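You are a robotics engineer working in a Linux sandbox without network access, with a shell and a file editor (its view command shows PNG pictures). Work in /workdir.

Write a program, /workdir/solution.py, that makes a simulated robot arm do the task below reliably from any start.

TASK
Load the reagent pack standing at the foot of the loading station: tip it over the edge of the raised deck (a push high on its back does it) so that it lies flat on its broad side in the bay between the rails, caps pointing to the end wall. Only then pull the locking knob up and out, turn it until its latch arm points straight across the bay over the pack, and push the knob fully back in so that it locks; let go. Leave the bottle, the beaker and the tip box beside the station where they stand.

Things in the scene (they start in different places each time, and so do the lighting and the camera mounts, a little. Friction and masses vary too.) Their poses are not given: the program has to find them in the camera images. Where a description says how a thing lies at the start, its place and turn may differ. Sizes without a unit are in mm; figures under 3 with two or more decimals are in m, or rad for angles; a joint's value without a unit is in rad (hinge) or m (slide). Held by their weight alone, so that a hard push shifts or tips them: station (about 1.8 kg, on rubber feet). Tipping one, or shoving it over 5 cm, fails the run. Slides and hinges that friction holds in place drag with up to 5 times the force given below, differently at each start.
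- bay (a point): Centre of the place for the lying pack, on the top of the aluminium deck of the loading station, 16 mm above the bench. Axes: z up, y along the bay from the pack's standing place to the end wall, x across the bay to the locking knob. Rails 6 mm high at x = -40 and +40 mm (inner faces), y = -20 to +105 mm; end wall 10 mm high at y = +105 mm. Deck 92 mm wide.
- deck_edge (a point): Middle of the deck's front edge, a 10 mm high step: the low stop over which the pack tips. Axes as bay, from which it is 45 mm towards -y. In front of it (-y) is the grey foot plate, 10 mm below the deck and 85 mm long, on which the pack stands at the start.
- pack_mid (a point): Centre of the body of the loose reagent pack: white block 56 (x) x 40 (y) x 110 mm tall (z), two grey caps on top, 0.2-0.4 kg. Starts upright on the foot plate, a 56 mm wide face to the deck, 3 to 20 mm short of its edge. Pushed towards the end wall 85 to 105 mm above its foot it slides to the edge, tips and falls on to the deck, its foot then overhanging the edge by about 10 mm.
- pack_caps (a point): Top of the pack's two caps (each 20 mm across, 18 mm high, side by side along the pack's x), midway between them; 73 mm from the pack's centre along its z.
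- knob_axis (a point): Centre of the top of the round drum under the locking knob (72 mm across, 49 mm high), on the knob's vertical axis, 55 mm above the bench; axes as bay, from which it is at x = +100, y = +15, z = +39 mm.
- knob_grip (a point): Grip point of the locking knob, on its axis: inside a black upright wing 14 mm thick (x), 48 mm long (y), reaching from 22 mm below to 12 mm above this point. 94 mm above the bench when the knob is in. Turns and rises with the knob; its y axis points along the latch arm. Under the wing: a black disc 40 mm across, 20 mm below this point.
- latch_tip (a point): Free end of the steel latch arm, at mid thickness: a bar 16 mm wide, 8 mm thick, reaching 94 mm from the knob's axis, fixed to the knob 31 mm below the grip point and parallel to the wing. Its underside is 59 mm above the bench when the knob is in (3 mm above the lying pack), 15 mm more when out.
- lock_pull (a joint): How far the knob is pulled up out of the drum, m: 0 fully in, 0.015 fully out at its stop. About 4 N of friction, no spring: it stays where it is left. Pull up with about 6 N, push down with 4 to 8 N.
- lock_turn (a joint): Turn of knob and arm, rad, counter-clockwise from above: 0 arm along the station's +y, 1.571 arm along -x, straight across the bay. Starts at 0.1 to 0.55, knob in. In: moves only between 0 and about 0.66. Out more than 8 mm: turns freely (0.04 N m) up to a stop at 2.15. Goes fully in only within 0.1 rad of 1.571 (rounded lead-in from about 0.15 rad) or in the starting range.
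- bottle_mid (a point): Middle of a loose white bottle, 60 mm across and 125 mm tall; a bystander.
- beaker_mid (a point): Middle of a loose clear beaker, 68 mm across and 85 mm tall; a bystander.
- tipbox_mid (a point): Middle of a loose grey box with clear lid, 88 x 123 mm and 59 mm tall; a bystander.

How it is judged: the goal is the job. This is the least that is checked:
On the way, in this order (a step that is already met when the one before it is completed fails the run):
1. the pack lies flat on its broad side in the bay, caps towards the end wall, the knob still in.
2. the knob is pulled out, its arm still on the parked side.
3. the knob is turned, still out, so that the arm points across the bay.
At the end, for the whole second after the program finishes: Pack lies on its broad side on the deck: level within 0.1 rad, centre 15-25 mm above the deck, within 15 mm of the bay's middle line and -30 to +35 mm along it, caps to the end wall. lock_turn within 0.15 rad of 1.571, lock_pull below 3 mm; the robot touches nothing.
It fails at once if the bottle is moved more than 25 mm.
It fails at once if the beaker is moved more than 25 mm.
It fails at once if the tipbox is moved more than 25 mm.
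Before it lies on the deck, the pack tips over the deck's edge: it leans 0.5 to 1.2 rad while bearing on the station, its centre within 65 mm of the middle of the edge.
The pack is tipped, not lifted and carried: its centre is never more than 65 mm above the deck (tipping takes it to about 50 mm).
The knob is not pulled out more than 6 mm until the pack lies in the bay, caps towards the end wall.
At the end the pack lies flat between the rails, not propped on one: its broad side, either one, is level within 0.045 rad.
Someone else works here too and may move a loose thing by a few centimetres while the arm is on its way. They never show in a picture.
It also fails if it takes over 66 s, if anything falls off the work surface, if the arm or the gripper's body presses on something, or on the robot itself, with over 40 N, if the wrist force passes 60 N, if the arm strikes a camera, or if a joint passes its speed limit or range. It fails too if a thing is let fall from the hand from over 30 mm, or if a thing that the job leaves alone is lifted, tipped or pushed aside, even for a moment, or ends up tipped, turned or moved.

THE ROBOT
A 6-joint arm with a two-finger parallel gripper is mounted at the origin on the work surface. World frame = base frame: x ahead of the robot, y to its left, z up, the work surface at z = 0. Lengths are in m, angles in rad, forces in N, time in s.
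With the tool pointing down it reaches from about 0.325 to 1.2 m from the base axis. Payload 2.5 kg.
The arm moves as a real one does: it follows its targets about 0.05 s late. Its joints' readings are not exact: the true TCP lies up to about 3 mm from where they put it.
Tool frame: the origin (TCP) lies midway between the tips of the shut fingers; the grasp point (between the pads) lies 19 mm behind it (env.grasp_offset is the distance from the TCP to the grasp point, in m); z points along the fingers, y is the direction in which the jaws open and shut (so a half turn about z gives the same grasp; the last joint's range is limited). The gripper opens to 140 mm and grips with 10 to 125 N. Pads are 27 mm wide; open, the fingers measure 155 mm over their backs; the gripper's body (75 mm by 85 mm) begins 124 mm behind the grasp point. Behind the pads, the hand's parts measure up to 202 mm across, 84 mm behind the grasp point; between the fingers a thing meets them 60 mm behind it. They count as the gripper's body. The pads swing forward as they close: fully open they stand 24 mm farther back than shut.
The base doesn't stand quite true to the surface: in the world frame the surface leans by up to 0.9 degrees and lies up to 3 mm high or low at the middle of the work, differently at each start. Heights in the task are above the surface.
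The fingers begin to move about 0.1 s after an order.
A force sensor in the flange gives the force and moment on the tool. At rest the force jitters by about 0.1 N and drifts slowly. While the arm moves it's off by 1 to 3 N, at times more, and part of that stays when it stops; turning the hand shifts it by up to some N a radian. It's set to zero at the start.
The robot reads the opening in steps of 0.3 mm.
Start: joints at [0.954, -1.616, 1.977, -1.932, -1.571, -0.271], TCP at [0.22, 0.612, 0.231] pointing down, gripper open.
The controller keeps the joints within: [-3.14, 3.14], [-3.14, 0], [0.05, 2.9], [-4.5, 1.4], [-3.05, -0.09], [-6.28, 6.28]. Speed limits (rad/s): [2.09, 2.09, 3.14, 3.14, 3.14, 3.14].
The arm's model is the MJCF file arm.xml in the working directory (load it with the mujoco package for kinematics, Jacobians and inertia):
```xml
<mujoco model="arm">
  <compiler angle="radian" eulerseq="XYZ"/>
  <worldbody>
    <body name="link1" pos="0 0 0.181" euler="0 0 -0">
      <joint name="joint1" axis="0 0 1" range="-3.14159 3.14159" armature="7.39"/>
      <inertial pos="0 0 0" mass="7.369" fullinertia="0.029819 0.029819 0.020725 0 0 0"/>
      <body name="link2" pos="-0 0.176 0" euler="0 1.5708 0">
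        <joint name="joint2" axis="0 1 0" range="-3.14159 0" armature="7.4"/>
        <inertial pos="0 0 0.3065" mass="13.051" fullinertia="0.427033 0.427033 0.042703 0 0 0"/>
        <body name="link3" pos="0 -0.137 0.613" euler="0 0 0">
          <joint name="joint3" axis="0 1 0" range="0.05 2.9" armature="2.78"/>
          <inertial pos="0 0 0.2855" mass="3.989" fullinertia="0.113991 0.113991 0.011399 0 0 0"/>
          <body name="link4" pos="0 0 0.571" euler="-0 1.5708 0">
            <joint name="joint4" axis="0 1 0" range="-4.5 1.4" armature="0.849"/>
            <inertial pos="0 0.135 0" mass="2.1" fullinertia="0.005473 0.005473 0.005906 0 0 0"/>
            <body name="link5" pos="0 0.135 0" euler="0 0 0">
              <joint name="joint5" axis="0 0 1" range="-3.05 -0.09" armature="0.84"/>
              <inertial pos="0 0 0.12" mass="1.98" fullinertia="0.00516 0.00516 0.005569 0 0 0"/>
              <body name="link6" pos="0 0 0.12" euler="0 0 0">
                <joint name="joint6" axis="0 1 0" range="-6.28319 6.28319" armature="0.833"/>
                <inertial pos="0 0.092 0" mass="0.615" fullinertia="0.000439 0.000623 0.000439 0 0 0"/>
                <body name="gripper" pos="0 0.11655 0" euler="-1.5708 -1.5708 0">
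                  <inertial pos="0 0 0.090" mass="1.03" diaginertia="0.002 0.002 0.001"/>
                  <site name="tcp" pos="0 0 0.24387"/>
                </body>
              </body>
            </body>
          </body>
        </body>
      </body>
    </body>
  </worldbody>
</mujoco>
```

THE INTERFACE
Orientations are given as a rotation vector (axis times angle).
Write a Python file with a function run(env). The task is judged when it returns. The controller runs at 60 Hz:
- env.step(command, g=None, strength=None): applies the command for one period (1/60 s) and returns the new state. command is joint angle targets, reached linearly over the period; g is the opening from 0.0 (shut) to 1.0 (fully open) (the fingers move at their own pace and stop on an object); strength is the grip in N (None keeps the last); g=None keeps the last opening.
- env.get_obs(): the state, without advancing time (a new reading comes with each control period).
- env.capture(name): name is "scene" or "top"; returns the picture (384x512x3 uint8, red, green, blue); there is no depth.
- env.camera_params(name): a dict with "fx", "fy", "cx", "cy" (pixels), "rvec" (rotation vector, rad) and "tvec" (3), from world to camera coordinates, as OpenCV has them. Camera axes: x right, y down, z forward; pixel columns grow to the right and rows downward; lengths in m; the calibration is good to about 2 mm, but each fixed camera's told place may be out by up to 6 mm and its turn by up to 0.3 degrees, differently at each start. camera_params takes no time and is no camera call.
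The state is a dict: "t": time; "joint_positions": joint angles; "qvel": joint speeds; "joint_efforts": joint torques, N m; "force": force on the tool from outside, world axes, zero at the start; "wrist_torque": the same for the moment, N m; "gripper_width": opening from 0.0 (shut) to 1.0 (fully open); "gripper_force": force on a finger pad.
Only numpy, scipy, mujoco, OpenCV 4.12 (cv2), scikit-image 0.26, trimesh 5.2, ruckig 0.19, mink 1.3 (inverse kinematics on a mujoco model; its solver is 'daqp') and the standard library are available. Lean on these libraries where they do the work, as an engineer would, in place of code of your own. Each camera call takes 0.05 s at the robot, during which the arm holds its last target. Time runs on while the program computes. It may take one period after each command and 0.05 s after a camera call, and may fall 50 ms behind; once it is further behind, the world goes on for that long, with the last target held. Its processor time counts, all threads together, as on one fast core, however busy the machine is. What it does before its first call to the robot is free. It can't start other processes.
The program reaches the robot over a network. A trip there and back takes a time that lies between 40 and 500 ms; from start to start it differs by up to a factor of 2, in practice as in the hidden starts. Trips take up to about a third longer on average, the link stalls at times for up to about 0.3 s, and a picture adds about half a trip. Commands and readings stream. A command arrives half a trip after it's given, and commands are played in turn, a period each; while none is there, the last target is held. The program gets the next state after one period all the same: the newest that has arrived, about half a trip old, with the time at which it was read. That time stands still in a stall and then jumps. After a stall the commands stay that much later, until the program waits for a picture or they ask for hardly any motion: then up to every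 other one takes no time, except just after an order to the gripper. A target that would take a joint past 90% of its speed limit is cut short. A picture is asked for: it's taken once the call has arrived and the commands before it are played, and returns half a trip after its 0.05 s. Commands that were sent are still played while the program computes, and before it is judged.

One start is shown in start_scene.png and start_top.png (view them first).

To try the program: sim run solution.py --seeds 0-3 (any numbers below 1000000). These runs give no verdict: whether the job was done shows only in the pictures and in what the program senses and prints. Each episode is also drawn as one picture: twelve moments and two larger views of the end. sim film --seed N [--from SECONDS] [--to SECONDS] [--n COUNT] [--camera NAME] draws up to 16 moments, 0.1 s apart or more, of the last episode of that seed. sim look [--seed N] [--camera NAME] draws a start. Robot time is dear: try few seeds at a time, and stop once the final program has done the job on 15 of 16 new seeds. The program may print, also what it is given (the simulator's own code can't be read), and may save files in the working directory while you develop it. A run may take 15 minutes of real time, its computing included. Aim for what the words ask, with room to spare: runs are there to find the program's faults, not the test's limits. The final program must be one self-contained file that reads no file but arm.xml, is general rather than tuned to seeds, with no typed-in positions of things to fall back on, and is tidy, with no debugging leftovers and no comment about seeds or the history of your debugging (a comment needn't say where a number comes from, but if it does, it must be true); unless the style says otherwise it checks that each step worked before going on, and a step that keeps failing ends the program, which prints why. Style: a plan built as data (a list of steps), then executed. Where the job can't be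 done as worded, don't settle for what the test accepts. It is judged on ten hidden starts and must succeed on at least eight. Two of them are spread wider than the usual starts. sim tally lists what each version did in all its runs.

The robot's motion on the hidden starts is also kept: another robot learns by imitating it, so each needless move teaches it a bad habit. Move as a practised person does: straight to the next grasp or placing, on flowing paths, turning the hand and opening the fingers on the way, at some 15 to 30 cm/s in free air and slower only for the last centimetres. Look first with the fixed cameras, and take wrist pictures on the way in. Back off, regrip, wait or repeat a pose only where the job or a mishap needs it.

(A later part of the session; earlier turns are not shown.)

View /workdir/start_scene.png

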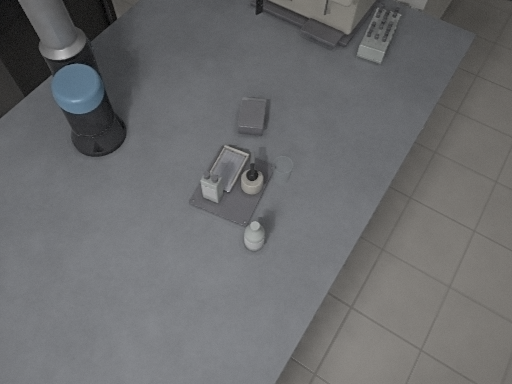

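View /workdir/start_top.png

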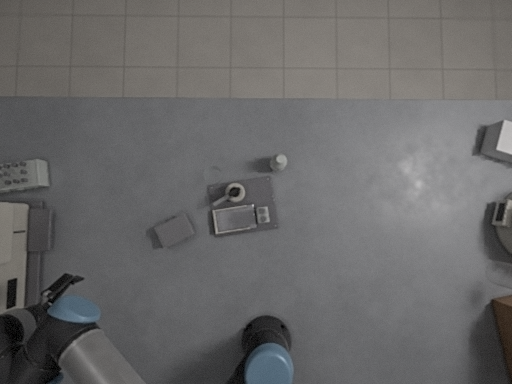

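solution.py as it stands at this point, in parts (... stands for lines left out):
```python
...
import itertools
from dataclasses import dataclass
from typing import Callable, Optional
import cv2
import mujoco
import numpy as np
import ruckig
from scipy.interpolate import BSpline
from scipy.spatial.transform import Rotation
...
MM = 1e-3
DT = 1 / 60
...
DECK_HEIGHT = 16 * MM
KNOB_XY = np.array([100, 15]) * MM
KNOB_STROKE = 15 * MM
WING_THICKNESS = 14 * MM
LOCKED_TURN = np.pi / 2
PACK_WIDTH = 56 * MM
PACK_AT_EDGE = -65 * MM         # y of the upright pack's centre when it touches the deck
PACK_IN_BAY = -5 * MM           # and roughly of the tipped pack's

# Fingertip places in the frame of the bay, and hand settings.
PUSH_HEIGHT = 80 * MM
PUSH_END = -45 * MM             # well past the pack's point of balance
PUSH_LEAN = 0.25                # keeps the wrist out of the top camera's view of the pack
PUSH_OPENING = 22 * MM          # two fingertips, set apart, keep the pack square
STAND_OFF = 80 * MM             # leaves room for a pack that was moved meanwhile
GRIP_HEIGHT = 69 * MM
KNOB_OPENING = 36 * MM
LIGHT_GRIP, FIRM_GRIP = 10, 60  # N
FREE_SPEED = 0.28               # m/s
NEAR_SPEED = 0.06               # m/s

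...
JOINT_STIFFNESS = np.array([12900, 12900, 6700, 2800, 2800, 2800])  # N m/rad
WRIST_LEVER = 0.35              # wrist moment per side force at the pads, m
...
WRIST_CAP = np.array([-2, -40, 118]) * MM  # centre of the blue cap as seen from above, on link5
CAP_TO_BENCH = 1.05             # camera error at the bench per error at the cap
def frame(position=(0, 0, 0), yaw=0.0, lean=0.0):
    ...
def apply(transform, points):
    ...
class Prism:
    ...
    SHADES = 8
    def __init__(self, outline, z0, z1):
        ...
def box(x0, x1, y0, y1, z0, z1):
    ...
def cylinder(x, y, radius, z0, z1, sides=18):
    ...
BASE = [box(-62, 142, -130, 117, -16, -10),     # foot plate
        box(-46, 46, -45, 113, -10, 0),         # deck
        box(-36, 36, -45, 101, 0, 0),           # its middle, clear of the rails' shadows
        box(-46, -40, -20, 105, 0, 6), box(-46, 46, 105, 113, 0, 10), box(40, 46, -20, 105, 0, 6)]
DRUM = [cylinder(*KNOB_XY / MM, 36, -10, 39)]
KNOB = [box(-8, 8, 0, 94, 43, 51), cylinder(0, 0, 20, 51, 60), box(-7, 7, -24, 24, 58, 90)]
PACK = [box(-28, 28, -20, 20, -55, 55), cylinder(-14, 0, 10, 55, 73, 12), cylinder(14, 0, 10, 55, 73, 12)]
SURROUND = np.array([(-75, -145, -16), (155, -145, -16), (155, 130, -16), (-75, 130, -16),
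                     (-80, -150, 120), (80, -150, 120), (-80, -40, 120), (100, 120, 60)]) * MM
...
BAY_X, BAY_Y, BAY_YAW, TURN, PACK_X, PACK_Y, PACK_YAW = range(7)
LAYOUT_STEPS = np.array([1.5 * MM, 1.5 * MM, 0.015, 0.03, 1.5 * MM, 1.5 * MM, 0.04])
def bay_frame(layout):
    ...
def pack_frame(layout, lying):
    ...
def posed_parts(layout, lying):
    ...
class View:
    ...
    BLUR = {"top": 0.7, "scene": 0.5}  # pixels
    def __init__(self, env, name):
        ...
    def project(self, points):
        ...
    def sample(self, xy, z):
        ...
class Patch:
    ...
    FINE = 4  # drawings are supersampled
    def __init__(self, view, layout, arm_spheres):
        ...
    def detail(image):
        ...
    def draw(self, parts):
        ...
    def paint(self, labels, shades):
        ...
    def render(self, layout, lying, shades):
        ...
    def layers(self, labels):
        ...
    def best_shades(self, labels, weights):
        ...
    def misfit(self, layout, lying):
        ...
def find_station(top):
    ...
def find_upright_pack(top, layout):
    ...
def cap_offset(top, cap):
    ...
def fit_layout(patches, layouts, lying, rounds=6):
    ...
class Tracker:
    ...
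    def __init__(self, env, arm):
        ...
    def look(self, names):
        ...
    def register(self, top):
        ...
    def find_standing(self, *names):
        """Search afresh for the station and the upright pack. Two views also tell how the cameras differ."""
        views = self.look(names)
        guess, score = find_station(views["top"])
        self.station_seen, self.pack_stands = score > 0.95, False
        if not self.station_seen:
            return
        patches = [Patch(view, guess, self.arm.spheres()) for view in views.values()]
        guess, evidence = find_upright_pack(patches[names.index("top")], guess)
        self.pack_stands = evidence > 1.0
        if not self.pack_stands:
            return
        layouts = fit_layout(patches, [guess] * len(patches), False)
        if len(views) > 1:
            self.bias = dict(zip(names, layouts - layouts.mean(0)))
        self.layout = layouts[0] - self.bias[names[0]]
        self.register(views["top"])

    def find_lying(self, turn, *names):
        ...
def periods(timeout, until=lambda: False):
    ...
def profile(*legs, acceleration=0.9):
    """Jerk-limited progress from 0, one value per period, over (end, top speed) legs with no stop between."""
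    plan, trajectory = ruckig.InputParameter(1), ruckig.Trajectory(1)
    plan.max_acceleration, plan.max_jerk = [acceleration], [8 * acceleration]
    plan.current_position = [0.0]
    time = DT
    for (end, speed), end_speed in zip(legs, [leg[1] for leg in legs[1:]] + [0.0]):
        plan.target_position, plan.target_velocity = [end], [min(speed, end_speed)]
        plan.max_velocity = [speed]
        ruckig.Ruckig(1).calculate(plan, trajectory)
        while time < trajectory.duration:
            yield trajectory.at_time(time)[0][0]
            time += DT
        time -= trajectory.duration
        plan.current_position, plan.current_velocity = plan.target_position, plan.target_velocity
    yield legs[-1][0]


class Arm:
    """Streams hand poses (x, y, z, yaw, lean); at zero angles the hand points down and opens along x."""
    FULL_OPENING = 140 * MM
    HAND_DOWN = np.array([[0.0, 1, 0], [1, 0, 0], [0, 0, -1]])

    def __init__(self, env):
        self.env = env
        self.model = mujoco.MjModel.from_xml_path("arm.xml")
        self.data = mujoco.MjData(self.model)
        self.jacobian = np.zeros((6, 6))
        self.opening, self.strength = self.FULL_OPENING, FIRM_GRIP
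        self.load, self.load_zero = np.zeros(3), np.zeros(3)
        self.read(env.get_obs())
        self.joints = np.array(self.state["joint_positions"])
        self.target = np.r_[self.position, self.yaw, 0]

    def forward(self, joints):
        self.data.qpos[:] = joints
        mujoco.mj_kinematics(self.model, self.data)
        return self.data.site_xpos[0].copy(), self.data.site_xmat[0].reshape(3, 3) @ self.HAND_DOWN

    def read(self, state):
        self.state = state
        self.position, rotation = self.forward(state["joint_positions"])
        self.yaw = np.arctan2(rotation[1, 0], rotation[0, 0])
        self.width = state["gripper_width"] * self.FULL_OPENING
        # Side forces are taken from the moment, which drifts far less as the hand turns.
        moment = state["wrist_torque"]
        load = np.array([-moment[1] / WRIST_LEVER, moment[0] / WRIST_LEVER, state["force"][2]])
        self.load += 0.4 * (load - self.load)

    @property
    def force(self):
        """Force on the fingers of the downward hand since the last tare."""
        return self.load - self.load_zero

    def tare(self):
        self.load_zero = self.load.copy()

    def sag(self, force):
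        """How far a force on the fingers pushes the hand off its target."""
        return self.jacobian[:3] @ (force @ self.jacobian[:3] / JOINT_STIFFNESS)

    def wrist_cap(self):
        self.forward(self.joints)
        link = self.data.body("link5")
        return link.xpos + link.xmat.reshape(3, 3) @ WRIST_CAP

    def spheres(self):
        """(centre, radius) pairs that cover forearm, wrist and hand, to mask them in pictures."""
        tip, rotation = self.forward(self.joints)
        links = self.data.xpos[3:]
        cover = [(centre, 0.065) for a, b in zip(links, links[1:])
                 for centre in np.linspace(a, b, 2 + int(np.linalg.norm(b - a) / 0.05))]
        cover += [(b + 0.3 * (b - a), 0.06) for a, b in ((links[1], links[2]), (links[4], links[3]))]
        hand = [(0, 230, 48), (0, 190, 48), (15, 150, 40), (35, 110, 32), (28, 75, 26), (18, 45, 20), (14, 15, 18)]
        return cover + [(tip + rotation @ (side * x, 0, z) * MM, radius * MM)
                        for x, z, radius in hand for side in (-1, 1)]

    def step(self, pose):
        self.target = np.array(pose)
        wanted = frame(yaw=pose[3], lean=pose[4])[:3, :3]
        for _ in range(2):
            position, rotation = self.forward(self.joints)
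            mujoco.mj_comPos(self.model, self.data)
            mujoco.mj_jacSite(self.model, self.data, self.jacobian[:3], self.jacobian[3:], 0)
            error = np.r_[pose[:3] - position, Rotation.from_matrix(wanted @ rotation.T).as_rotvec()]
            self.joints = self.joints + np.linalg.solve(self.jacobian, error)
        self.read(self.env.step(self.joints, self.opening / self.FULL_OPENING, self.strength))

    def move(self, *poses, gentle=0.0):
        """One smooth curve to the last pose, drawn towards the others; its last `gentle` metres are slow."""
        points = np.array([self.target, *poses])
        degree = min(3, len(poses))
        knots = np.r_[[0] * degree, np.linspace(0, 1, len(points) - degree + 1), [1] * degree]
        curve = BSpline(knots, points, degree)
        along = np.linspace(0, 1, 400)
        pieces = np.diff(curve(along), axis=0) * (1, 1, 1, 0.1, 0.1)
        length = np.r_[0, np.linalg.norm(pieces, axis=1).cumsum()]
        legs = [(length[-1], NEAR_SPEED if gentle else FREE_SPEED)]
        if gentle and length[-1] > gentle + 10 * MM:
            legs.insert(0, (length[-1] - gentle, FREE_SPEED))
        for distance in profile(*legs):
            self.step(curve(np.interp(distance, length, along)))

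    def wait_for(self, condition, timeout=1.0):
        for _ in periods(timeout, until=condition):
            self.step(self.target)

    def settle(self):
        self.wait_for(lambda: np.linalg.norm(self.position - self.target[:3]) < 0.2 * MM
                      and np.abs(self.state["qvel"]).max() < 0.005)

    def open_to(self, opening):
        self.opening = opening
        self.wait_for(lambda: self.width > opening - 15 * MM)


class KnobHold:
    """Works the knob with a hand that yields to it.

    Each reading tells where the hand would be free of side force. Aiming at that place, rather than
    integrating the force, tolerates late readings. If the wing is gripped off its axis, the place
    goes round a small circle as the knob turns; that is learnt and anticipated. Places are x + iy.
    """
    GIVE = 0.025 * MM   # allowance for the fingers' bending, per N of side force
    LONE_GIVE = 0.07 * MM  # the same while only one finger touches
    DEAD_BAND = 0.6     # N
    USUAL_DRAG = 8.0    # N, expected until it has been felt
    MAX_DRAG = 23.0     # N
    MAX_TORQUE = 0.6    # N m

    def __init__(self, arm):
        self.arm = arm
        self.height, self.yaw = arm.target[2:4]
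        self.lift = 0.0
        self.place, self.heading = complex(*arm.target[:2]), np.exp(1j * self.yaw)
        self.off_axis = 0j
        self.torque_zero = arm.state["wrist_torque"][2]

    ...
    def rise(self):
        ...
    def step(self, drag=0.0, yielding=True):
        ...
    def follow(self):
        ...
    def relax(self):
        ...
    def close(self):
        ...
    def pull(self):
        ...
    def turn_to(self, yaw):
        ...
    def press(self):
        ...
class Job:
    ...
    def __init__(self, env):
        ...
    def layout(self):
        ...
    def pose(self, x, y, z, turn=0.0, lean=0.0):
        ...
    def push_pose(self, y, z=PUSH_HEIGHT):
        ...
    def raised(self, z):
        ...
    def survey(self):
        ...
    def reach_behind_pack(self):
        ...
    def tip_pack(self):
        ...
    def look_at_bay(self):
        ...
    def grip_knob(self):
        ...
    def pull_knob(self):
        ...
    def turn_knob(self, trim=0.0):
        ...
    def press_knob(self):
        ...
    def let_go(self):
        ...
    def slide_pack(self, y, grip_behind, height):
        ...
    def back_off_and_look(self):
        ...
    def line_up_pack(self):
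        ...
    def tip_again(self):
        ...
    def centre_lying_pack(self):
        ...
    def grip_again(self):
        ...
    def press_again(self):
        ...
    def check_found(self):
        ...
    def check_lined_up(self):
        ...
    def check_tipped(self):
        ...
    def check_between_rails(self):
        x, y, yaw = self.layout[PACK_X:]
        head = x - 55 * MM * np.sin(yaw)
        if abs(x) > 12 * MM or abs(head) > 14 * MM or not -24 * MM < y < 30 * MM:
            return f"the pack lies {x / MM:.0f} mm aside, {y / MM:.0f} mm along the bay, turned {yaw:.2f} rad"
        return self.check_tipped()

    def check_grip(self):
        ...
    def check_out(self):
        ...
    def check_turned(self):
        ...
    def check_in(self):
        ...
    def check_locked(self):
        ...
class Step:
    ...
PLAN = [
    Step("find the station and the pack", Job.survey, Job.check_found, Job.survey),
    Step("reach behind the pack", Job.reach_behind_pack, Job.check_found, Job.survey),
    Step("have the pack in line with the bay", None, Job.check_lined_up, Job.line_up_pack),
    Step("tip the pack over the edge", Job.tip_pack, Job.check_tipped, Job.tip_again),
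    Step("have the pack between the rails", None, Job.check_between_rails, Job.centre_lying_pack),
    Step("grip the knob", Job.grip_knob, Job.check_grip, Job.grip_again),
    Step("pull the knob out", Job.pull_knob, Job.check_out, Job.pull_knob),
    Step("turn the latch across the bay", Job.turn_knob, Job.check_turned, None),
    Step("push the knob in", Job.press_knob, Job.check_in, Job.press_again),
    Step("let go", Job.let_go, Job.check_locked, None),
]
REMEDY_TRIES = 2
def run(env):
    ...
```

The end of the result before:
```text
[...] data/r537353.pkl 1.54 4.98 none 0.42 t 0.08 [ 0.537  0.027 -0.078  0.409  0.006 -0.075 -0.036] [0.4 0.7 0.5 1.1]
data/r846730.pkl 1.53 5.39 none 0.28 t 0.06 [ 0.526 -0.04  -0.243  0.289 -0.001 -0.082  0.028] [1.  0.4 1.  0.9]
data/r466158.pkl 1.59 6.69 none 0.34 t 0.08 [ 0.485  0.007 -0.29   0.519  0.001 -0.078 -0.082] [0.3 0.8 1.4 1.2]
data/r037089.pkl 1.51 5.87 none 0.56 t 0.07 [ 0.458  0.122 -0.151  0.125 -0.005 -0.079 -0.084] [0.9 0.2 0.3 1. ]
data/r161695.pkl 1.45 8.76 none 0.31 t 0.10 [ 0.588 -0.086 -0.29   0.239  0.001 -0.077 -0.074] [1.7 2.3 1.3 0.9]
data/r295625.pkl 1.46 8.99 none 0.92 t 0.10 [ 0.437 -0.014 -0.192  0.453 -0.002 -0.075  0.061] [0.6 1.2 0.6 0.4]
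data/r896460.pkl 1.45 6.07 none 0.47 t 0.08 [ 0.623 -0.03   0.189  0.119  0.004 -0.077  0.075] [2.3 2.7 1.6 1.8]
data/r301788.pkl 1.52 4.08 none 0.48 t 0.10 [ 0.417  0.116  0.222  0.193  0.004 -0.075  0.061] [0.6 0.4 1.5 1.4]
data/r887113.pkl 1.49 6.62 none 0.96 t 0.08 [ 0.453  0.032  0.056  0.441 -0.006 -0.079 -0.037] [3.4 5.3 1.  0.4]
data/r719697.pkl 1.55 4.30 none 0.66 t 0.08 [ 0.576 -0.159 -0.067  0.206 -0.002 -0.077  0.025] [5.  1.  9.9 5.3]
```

```bash
cd /workdir; cat eh.py > edit4.py; cat >> edit4.py <<'E'
rep('evidence > 1.0','evidence > 1.3')
between('    GIVE = 0.025','    def __init__(self, arm)','''    GIVE = 0.025 * MM       # allowance for the fingers' bending, per N of side force
    LONE_GIVE = 0.07 * MM   # the same while only one finger touches
    DEAD_BAND = 0.6         # N
    USUAL_DRAG = 8.0        # N, expected until it has been felt
    MAX_DRAG = 23.0         # N
    MAX_TORQUE = 0.6        # N m

''')
rep('STAND_OFF = 80','STAND_OFF = 90')
open('solution.py','w').write(s)
E
python edit4.py; cat solution.py tail.py > dev.py; (sim run dev.py --seeds 9; sim run dev.py --seeds 11-17) > out.txt; grep -v -e drawn -e printed out.txt
cat > df.py <<'E'
import pickle,sys
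from solution import *
class E:
    def __init__(s,im,p):s.capture=lambda n:im;s.camera_params=lambda n:p
R=[]
for f in sys.argv[1:]:
    L=pickle.load(open(f,'rb'));V=[View(E(im,p),n) for tag,n,im,p,q in L['pics'] if n=='scene']
    c=V[0].project(np.r_[L['lay'][:2]+(.07,.02),.05]).astype(int)
    a,b=[(v.grey-cv2.GaussianBlur(v.grey,(0,0),6))[c[1]-80:c[1]+80,c[0]-80:c[0]+80]*250+140 for v in(V[0],V[-1])]
    R.append(cv2.resize(np.dstack([b,b,a]),None,fx=3,fy=3,interpolation=2))
R+=[R[0]*0]*(-len(R)%4)
cv2.imwrite('z.png',np.uint8(np.clip(np.vstack([np.hstack(R[i:i+4]) for i in range(0,len(R),4)]),0,255)))
E
python df.py $(grep -o 'data/r.*pkl' out.txt)
```

View /workdir/z.png

```text
seed 9: ran (17.3 s, 0.51 s of it while the program computed)
  peaks (forces smoothed over 0.04 s; joint_speed as a share of its limit): {'wrist_N': 20.13, 'joint_speed': 0.33}
    survey             t=0.0 [624.766 -29.865   0.196   0.177   1.171 -74.163   0.012] 110
    reach_behind_pack  t=4.2 [616.306 -34.803   0.187   0.121   4.496 -76.918   0.079] 110
    tip_pack           t=6.4 [615.643 -34.699   0.19    0.155   2.35   -6.964   0.018] 111
    grip_knob          t=10.1 side 5.2 fz -2.9..4.5 rise 0.0 w 11.1 off 0.0
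    pull_knob          t=11.1 side 1.9 fz -10.5..2.8 rise 14.8 w 11.1 off 0.0
    turn_knob          t=13.5 side 1.4 fz -1.5..0.6 rise 14.8 w 11.1 off 1.2
    press_knob         t=14.8 side 3.4 fz -0.3..13.5 rise -0.3 w 11.1 off 1.2
    let_go             t=15.8 [613.084 -33.957   0.192   1.547   4.275  -6.472   0.072] 111
    The pack is loaded and the latch is locked.
    /workdir/data/r896460.pkl
1 run
seed 11: ran (17.31 s, 0.57 s of it while the program computed)
  peaks (forces smoothed over 0.04 s; joint_speed as a share of its limit): {'wrist_N': 17.21, 'joint_speed': 0.45}
    survey             t=0.0 [493.515 -32.796  -0.324   0.548  -5.395 -73.447  -0.09 ] 110
    reach_behind_pack  t=3.9 [497.759 -29.803  -0.325   0.525  -4.695 -74.947  -0.013] 110
    tip_pack           t=6.2 [499.264 -32.475  -0.324   0.535  -3.539  -8.969   0.009] 111
    grip_knob          t=10.2 side 5.8 fz -0.2..7.9 rise 0.0 w 11.1 off 0.0
    pull_knob          t=11.2 side 1.8 fz -7.0..2.8 rise 14.8 w 11.1 off 0.0
    turn_knob          t=13.1 side 1.0 fz -2.1..0.7 rise 14.9 w 11.1 off 0.5
    press_knob         t=14.7 side 2.1 fz -1.4..9.9 rise -0.2 w 11.1 off 0.5
    let_go             t=15.6 [499.862 -33.55   -0.326   1.563  -3.746  -7.632   0.01 ] 111
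    The pack is loaded and the latch is locked.
    /workdir/data/r992485.pkl
seed 12: ran (17.48 s, 0.5 s of it while the program computed)
  peaks (forces smoothed over 0.04 s; joint_speed as a share of its limit): {'wrist_N': 22.24, 'joint_speed': 0.36}
    survey             t=0.0 [605.999  10.1    -0.227   0.508  -1.979 -81.117  -0.066] 110
    reach_behind_pack  t=4.0 [606.57    7.547  -0.224   0.518  -3.773 -81.741  -0.035] 110
    tip_pack           t=6.4 [606.285   7.824  -0.227   0.513  -3.436  -4.173  -0.077] 111
    grip_knob          t=10.4 side 9.1 fz -0.0..8.2 rise 0.0 w 11.5 off 0.0
    pull_knob          t=11.4 side 3.6 fz -14.5..2.5 rise 14.6 w 11.5 off 0.0
    turn_knob          t=13.5 side 1.8 fz -3.2..1.5 rise 14.8 w 11.5 off 1.5
    press_knob         t=15.0 side 3.3 fz -2.7..15.4 rise -0.3 w 11.5 off 1.5
    let_go             t=15.9 [607.551   3.491  -0.199   1.572  -3.039  -0.086  -0.019] 111
    The pack is loaded and the latch is locked.
    /workdir/data/r685284.pkl
seed 13: ran (16.86 s, 0.46 s of it while the program computed)
  peaks (forces smoothed over 0.04 s; joint_speed as a share of its limit): {'wrist_N': 20.68, 'joint_speed': 0.34}
    survey             t=0.0 [581.392 148.334  -0.171   0.518  -4.766 -74.351  -0.108] 110
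    reach_behind_pack  t=3.5 [578.92  144.09   -0.168   0.509  -3.944 -74.126  -0.095] 110
    tip_pack           t=5.7 [579.339 143.585  -0.168   0.515  -3.261  -9.82    0.029] 111
    grip_knob          t=9.6 side 2.1 fz -0.1..3.6 rise 0.0 w 11.1 off 0.0
    pull_knob          t=10.6 side 2.7 fz -11.3..2.7 rise 14.8 w 11.1 off 0.0
    turn_knob          t=12.7 side 1.5 fz -2.4..-0.2 rise 14.9 w 11.1 off 0.9
    press_knob         t=14.4 side 3.0 fz -1.2..13.8 rise -0.3 w 11.1 off 0.9
    let_go             t=15.3 [579.174 143.812  -0.171   1.582  -3.318  -8.955   0.028] 111
    The pack is loaded and the latch is locked.
    /workdir/data/r134631.pkl
seed 14: ran (17.48 s, 0.27 s of it while the program computed)
  peaks (forces smoothed over 0.04 s; joint_speed as a share of its limit): {'wrist_N': 18.01, 'joint_speed': 0.35}
    survey             t=0.0 [542.189  17.13    0.256   0.328   1.362 -76.575   0.02 ] 110
    reach_behind_pack  t=4.0 [541.011  11.168   0.255   0.329   1.755 -77.064   0.011] 110
    tip_pack           t=6.1 [542.596  10.774   0.255   0.333   1.578  -4.957   0.004] 111
    grip_knob          t=10.1 side 4.0 fz -1.1..5.9 rise 0.0 w 11.1 off 0.0
    pull_knob          t=11.3 side 1.9 fz -8.8..2.8 rise 14.8 w 11.1 off 0.0
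    turn_knob          t=13.6 side 2.7 fz -2.3..0.7 rise 14.9 w 11.1 off 2.3
    press_knob         t=15.0 side 1.9 fz -1.6..10.0 rise -0.2 w 11.1 off 2.3
    let_go             t=15.9 [542.851  11.088   0.253   1.562   1.265  -5.144   0.003] 111
    The pack is loaded and the latch is locked.
    /workdir/data/r148725.pkl
seed 15: ran (17.99 s, 0.44 s of it while the program computed)
  peaks (forces smoothed over 0.04 s; joint_speed as a share of its limit): {'wrist_N': 22.95, 'joint_speed': 0.4}
    survey             t=0.0 [519.773 103.153  -0.317   0.32    2.221 -82.23   -0.049] 110
    reach_behind_pack  t=3.5 [517.655 101.565  -0.322   0.327   1.725 -81.856  -0.022] 110
    tip_pack           t=5.9 [518.556 101.321  -0.319   0.326   0.572  -1.406   0.084] 111
    grip_knob          t=10.1 side 7.3 fz -4.5..2.8 rise 0.0 w 10.8 off 0.0
    pull_knob          t=11.8 side 4.5 fz -14.6..4.0 rise 14.4 w 10.8 off 0.0
    turn_knob          t=14.1 side 2.6 fz -2.8..1.3 rise 14.3 w 10.8 off 2.9
    press_knob         t=15.5 side 3.2 fz -2.3..15.0 rise -0.3 w 10.8 off 2.9
    let_go             t=16.4 [518.379 100.946  -0.323   1.554   0.179  -0.174   0.122] 111
    The pack is loaded and the latch is locked.
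    /workdir/data/r442258.pkl
seed 16: ran (18.92 s, 0.56 s of it while the program computed)
  peaks (forces smoothed over 0.04 s; joint_speed as a share of its limit): {'wrist_N': 22.3, 'joint_speed': 0.41}
    survey             t=0.0 [ 515.763 -102.407   -0.105    0.107    2.176  -84.084    0.024] 110
    reach_behind_pack  t=4.3 [520.056 -97.084  -0.104   0.122  -0.961 -85.477   0.004] 110
    tip_pack           t=6.7 [519.915 -96.478  -0.106   0.119  -0.003  -7.262  -0.022] 111
    grip_knob          t=11.0 side 7.6 fz 0.1..8.2 rise 0.0 w 11.5 off 0.0
    pull_knob          t=12.1 side 2.3 fz -11.1..2.8 rise 14.8 w 11.5 off 0.0
    turn_knob          t=14.6 side 3.9 fz -2.5..1.3 rise 14.9 w 11.5 off 3.8
    press_knob         t=16.4 side 3.5 fz -1.6..14.7 rise -0.3 w 11.5 off 3.8
    let_go             t=17.3 [520.659 -93.334  -0.127   1.554   2.657 -10.072   0.044] 111
    The pack is loaded and the latch is locked.
    /workdir/data/r581091.pkl
seed 17: ran (16.98 s, 0.46 s of it while the program computed)
  peaks (forces smoothed over 0.04 s; joint_speed as a share of its limit): {'wrist_N': 18.79, 'joint_speed': 0.37}
    survey             t=0.0 [549.289  29.521  -0.092   0.464  -3.243 -79.71    0.023] 110
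    reach_behind_pack  t=3.8 [553.535  21.663  -0.093   0.464  -4.754 -79.793   0.021] 110
    tip_pack           t=5.9 [554.725  19.342  -0.088   0.434  -5.095  -5.307  -0.011] 111
    grip_knob          t=10.1 side 2.7 fz -1.0..5.0 rise 0.0 w 11.1 off 0.0
    pull_knob          t=11.2 side 1.8 fz -8.6..2.5 rise 14.9 w 11.1 off 0.0
    turn_knob          t=13.3 side 1.4 fz -2.3..0.9 rise 14.9 w 11.1 off 1.2
    press_knob         t=14.4 side 2.9 fz -1.4..10.6 rise -0.2 w 11.1 off 1.2
    let_go             t=15.3 [556.301  16.884  -0.083   1.587   1.359  -4.534   0.025] 111
    The pack is loaded and the latch is locked.
    /workdir/data/r996516.pkl
7 run
```

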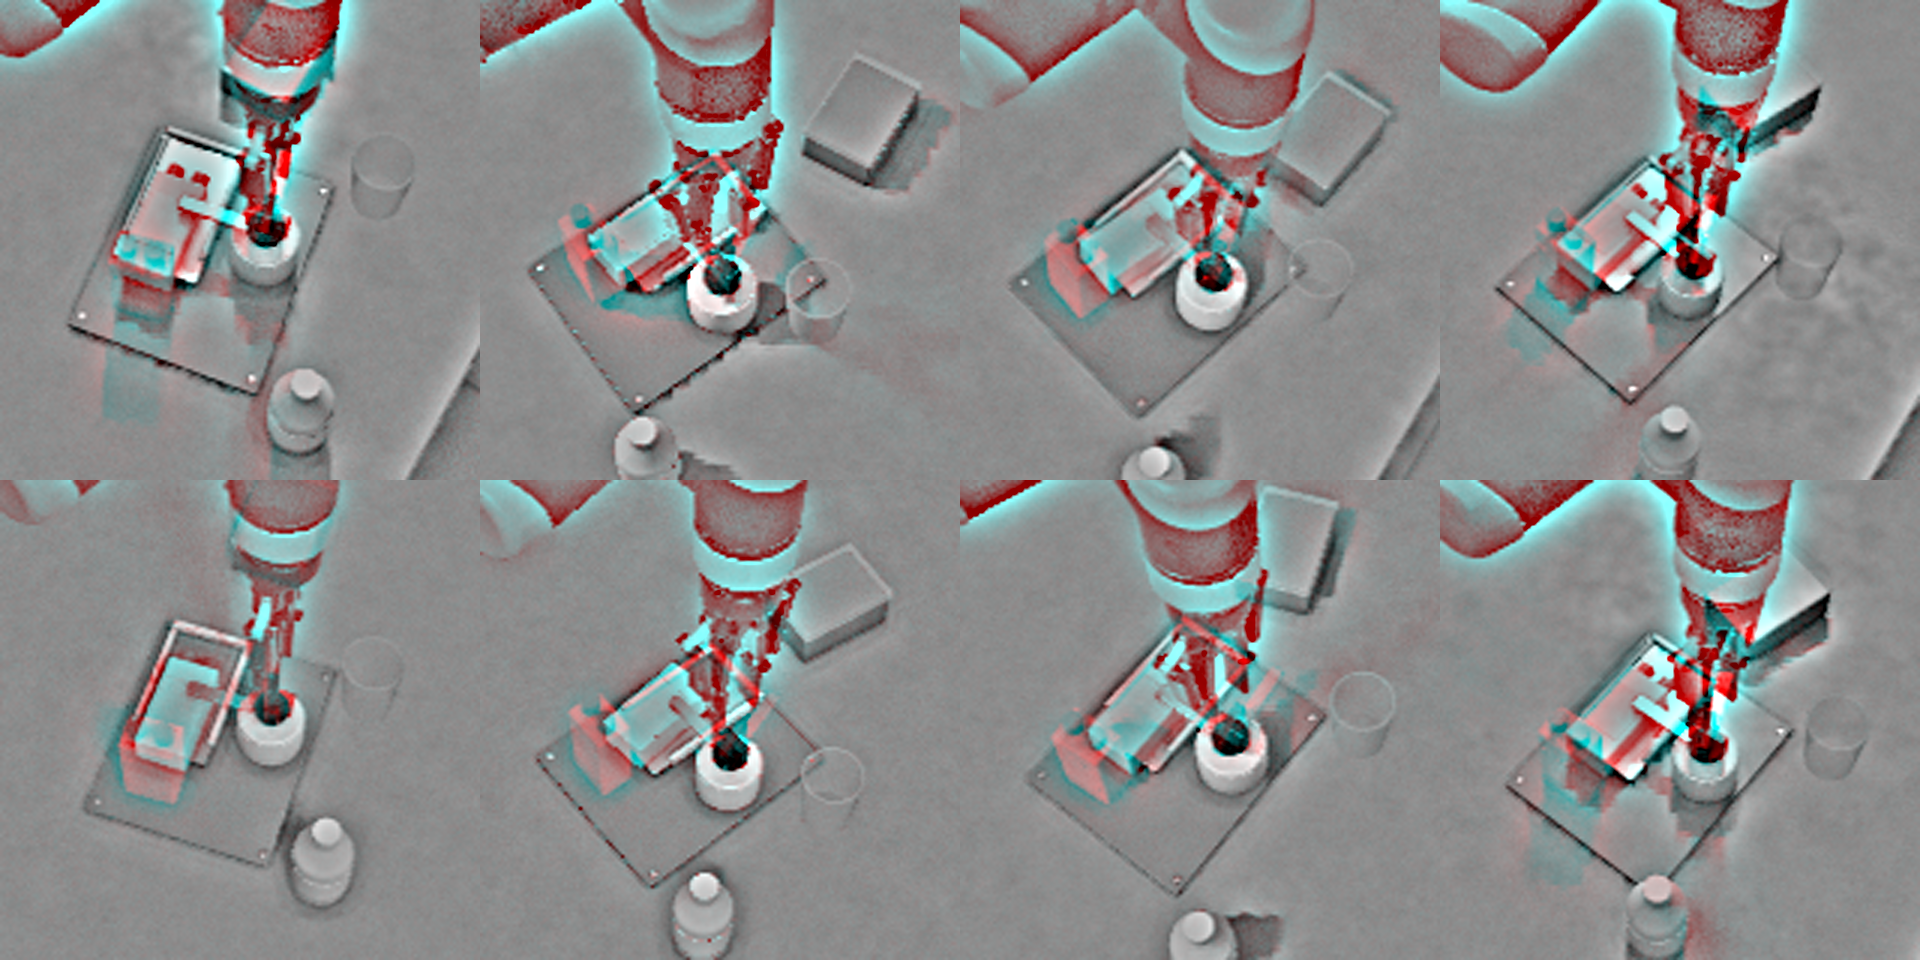

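```bash
cd /workdir; p=$(sim film --seed 15 --from 4.7 --to 6.2 --n 16 --camera scene | grep -o '/workdir.*png'); python - <<E
import cv2,numpy as np
a=cv2.imread('$p');print(a.shape);h,w=a.shape[0]//4,a.shape[1]//4
T=[cv2.resize(a[r*h+int(.36*h):r*h+int(.62*h),c*w+int(.38*w):c*w+int(.58*w)],(360,350),interpolation=2) for r in range(4) for c in range(4)]
cv2.imwrite('z.png',cv2.convertScaleAbs(np.vstack([np.hstack(T[i:i+4]) for i in range(0,16,4)]),alpha=1.4))
E
sed -i 's/if abs(x) > 12 \* MM or abs(head) > 14 \* MM or/if max(abs(x), abs(head)) > 11 * MM or/' solution.py; sed -n '1,60p;195,345p' solution.py; wc -l solution.py
```

View /workdir/z.png

```text
(900, 1200, 3)
"""Tip the reagent pack into the loading station's bay, then lock the latch over it.

The station, knob and pack are located by fitting a drawn model to the two fixed cameras,
whose calibration error is taken out by sighting the blue cap on the arm's own wrist.
While it holds the knob the hand yields, so that the station stays where it stands.
The job is the list PLAN at the end of this file; run() executes it and checks every step.
"""
import itertools
from dataclasses import dataclass
from typing import Callable, Optional

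import cv2
import mujoco
import numpy as np
import ruckig
from scipy.interpolate import BSpline
from scipy.spatial.transform import Rotation

cv2.setNumThreads(1)

MM = 1e-3
DT = 1 / 60

# The station, in the frame of the bay.
DECK_HEIGHT = 16 * MM
KNOB_XY = np.array([100, 15]) * MM
KNOB_STROKE = 15 * MM
WING_THICKNESS = 14 * MM
LOCKED_TURN = np.pi / 2
PACK_WIDTH = 56 * MM
PACK_AT_EDGE = -65 * MM         # y of the upright pack's centre when it touches the deck
PACK_IN_BAY = -5 * MM           # and roughly of the tipped pack's

# Fingertip places in the frame of the bay, and hand settings.
PUSH_HEIGHT = 80 * MM
PUSH_END = -45 * MM             # well past the pack's point of balance
PUSH_LEAN = 0.25                # keeps the wrist out of the top camera's view of the pack
PUSH_OPENING = 22 * MM          # two fingertips, set apart, keep the pack square
STAND_OFF = 90 * MM             # leaves room for a pack that was moved meanwhile
GRIP_HEIGHT = 69 * MM
KNOB_OPENING = 36 * MM
LIGHT_GRIP, FIRM_GRIP = 10, 60  # N
FREE_SPEED = 0.28               # m/s
NEAR_SPEED = 0.06               # m/s

# Identified from logged contact forces and deflections of this arm.
JOINT_STIFFNESS = np.array([12900, 12900, 6700, 2800, 2800, 2800])  # N m/rad
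WRIST_LEVER = 0.35              # wrist moment per side force at the pads, m

# Fitted to pictures of the wrist and knob positions found by touch.
WRIST_CAP = np.array([-2, -40, 118]) * MM  # centre of the blue cap as seen from above, on link5
CAP_TO_BENCH = 1.05             # camera error at the bench per error at the cap


def frame(position=(0, 0, 0), yaw=0.0, lean=0.0):
    """Homogeneous transform: turned by `yaw` about z, then by `lean` about its own x."""
    c, s, cl, sl = np.cos(yaw), np.sin(yaw), np.cos(lean), np.sin(lean)
    x, y, z = position
    return np.array([[c, -s * cl, s * sl, x], [s, c * cl, -c * sl, y], [0, sl, cl, z], [0, 0, 0, 1]])

        return self.paint(self.draw(posed_parts(layout, lying)), shades)

    def layers(self, labels):
        """The labels in a drawing, and each one painted alone."""
        used = np.flatnonzero(cv2.calcHist([labels], [0], None, [256], [0, 256]))
        return used, np.array([self.paint(labels, one) for one in np.eye(256, dtype=np.float32)[used]])

    def best_shades(self, labels, weights):
        """The lighting is unknown, so each face gets the brightness that explains the picture best."""
        used, layers = self.layers(labels)
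        weighted = layers * weights
        shades = np.full(256, self.mean, np.float32)
        shades[used] += np.linalg.solve(weighted @ layers.T + 0.3 * np.eye(len(used)),
                                        weighted @ (self.seen - self.mean * layers.sum(0)))
        return shades

    def misfit(self, layout, lying):
        labels = self.draw(posed_parts(layout, lying))
        return self.visible @ (self.seen - self.paint(labels, self.best_shades(labels, self.visible))) ** 2


def find_station(top):
    """Rough layout and a score up to 2: a dark knob on a light drum, with the bright deck beside it."""
    cell, half = 3 * MM, 15
    grid = np.arange(0.2, 1.05, cell) + 1j * np.arange(-0.6, 0.6, cell)[:, None]
    radius = np.hypot(*np.mgrid[-half:half + 1, -half:half + 1]) * cell
    ring = np.select([radius < 20 * MM, radius < 37 * MM], [-1.0, 0.6]).astype(np.float32)
    match = cv2.matchTemplate(top.sample(grid, 65 * MM), ring, cv2.TM_CCOEFF_NORMED)
    rows, columns = np.nonzero(match == cv2.dilate(match, np.ones((21, 21))))
    best = np.argsort(-match[rows, columns])[:3]

    x, y = (g.ravel() for g in np.mgrid[-60:61:5, -52:124:6] * MM)
    deck = (np.abs(x) < 46 * MM) & (y > -45 * MM) & (y < 113 * MM)
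    deck = (deck - deck.mean()) / deck.std() / len(deck)
    yaws = np.arange(-np.pi, np.pi, 0.025)
    from_knob = np.exp(1j * yaws)[:, None] * (x + 1j * y - complex(*KNOB_XY))
    candidates = []
    for row, column in zip(rows[best], columns[best]):
        knob = grid[row + half, column + half]
        seen = top.sample(knob + from_knob, DECK_HEIGHT)
        scores = seen @ deck / (seen.std(1) + 0.02)
        candidates.append((scores.max() + match[row, column], yaws[scores.argmax()], knob))
    score, yaw, knob = max(candidates, key=lambda candidate: candidate[0])

    turns = np.arange(0, 0.7, 0.02)
    heading = np.exp(1j * (yaw + turns))[:, None] * MM
    strips = [top.sample(knob + heading * (across + 1j * np.arange(42, 80, 3)), 67 * MM).mean(1)
              for across in (-12, -4, 4, 12)]
    turn = turns[np.argmax(np.minimum(strips[1] - strips[0], strips[2] - strips[3]))]
    bay = knob - np.exp(1j * yaw) * complex(*KNOB_XY)
    return np.array([bay.real, bay.imag, yaw, turn, 0, PACK_AT_EDGE, 0]), score


def find_upright_pack(top, layout):
    """Layout with the pack's rough pose on the foot plate, and the strength of the evidence for it.

    The pack is sought in what the bare station leaves unexplained: at the place where its faces,
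    each with a brightness of its own, account for most of that.
    """
    layout = np.r_[layout[:PACK_X], 0, PACK_AT_EDGE, 0]
    bare = top.draw([part for part in posed_parts(layout, False) if part[0] is not PACK])
    rest = top.seen - top.paint(bare, top.best_shades(bare, top.visible))
    rest = np.maximum(rest * top.visible, -0.1).reshape(top.grey.shape)

    shifts = np.mgrid[-54:55:2, -56:3:2, 0:1].reshape(3, -1).T * MM
    head, bay = np.array([0, PACK_AT_EDGE, 100 * MM]), bay_frame(layout)
    moves = top.view.project(apply(bay, head + shifts)) - top.view.project(apply(bay, head))
    candidates = []
    for yaw in np.linspace(-0.5, 0.5, 5):
        layout[PACK_YAW] = yaw
        _, faces = top.layers(top.draw([(PACK, pack_frame(layout, False))]))
        faces = faces[1:].reshape(-1, *rest.shape)
        left, upper, width, height = cv2.boundingRect(np.uint8(np.abs(faces).sum(0) > 1e-3))
        faces = faces[:, upper:upper + height, left:left + width].reshape(len(faces), -1)
        _, strengths, patterns = np.linalg.svd(faces, full_matrices=False)
        brighter, *explained = (
            cv2.remap(cv2.matchTemplate(rest, pattern.reshape(height, width), cv2.TM_CCORR),
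                      np.float32([moves + (left, upper)]), None, cv2.INTER_LINEAR)[0]
            for pattern in (faces.sum(0), *patterns[strengths > 1]))
        scores = np.square(explained).sum(0) * (brighter > 0)
        candidates.append((layout + np.r_[np.zeros(PACK_X), shifts[scores.argmax()]], scores.max()))
    return max(candidates, key=lambda candidate: candidate[1])


def cap_offset(top, cap):
    """How far (x, y) from its known place the blue wrist cap appears, or None if it is not seen."""
    expected = top.project(cap)
    half = 36
    if not np.all((half < expected) & (expected < np.subtract(top.grey.shape[::-1], half))):
        return None
    window = cv2.getRectSubPix(top.picture, (2 * half + 1,) * 2, tuple(expected)).astype(np.float32)
    blueness = window[..., 2] - window[..., 0]
    inside, outside = blueness[half - 5:half + 6, half - 5:half + 6].mean(), np.median(blueness)
    _, labels, _, centres = cv2.connectedComponentsWithStats(np.uint8(blueness > (inside + outside) / 2))
    if inside - outside < 12 or labels[half, half] == 0:
        return None
    pixels_per_mm = (top.project(cap + np.eye(3)[:2] * MM) - expected).T
    offset = np.linalg.solve(pixels_per_mm, centres[labels[half, half]] - half) * MM
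    return offset if np.linalg.norm(offset) < 20 * MM else None


def fit_layout(patches, layouts, lying, rounds=6):
    """Robust Gauss-Newton fit, one layout for each patch.

    The cameras' calibration errors differ, so each has its own bay position; the rest is shared.
    """
    layouts = np.array(layouts)
    shared = len(LAYOUT_STEPS) - 2
    size = shared + 2 * len(patches)
    slots = np.array([np.r_[shared + 2 * k, shared + 2 * k + 1, :shared] for k in range(len(patches))])
    weights = [patch.visible for patch in patches]
    for count in range(rounds):
        if count % 2 == 0:
            shades = [patch.best_shades(patch.draw(posed_parts(layout, lying)), weight)
                      for patch, layout, weight in zip(patches, layouts, weights)]
        normal, gradient = 1e-3 * np.eye(size), np.zeros(size)
        for k, patch in enumerate(patches):
            error = patch.seen - patch.render(layouts[k], lying, shades[k])
            weights[k] = patch.visible / (1 + (error / 0.08) ** 2)
            slope = np.array([patch.render(layouts[k] + step, lying, shades[k])
                              - patch.render(layouts[k] - step, lying, shades[k])
                              for step in np.diag(LAYOUT_STEPS)]) / 2
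            normal[np.ix_(slots[k], slots[k])] += slope * weights[k] @ slope.T
            gradient[slots[k]] += slope * weights[k] @ error
        change = np.clip(1.3 * np.linalg.solve(normal, gradient), -3, 3)
        layouts += change[slots] * LAYOUT_STEPS
        if np.abs(change).max() < 0.15:
            break
    return layouts


class Tracker:
    """Keeps the layout, in the arm's coordinates, up to date."""

    def __init__(self, env, arm):
        self.env, self.arm = env, arm
        self.layout = None
        self.bias = {name: np.zeros(len(LAYOUT_STEPS)) for name in View.BLUR}  # seen minus true layout
        self.station_seen = self.pack_stands = self.pack_lies = False

    def look(self, names):
        return {name: View(self.env, name) for name in names}

    def register(self, top):
        """Shift layout and camera biases so that the wrist cap is seen where the arm has it."""
        offset = cap_offset(top, self.arm.wrist_cap())
        if offset is not None:
            change = CAP_TO_BENCH * offset - self.bias["top"][:2]
            self.layout[:2] -= change
            for bias in self.bias.values():
                bias[:2] += change
833 solution.py
```

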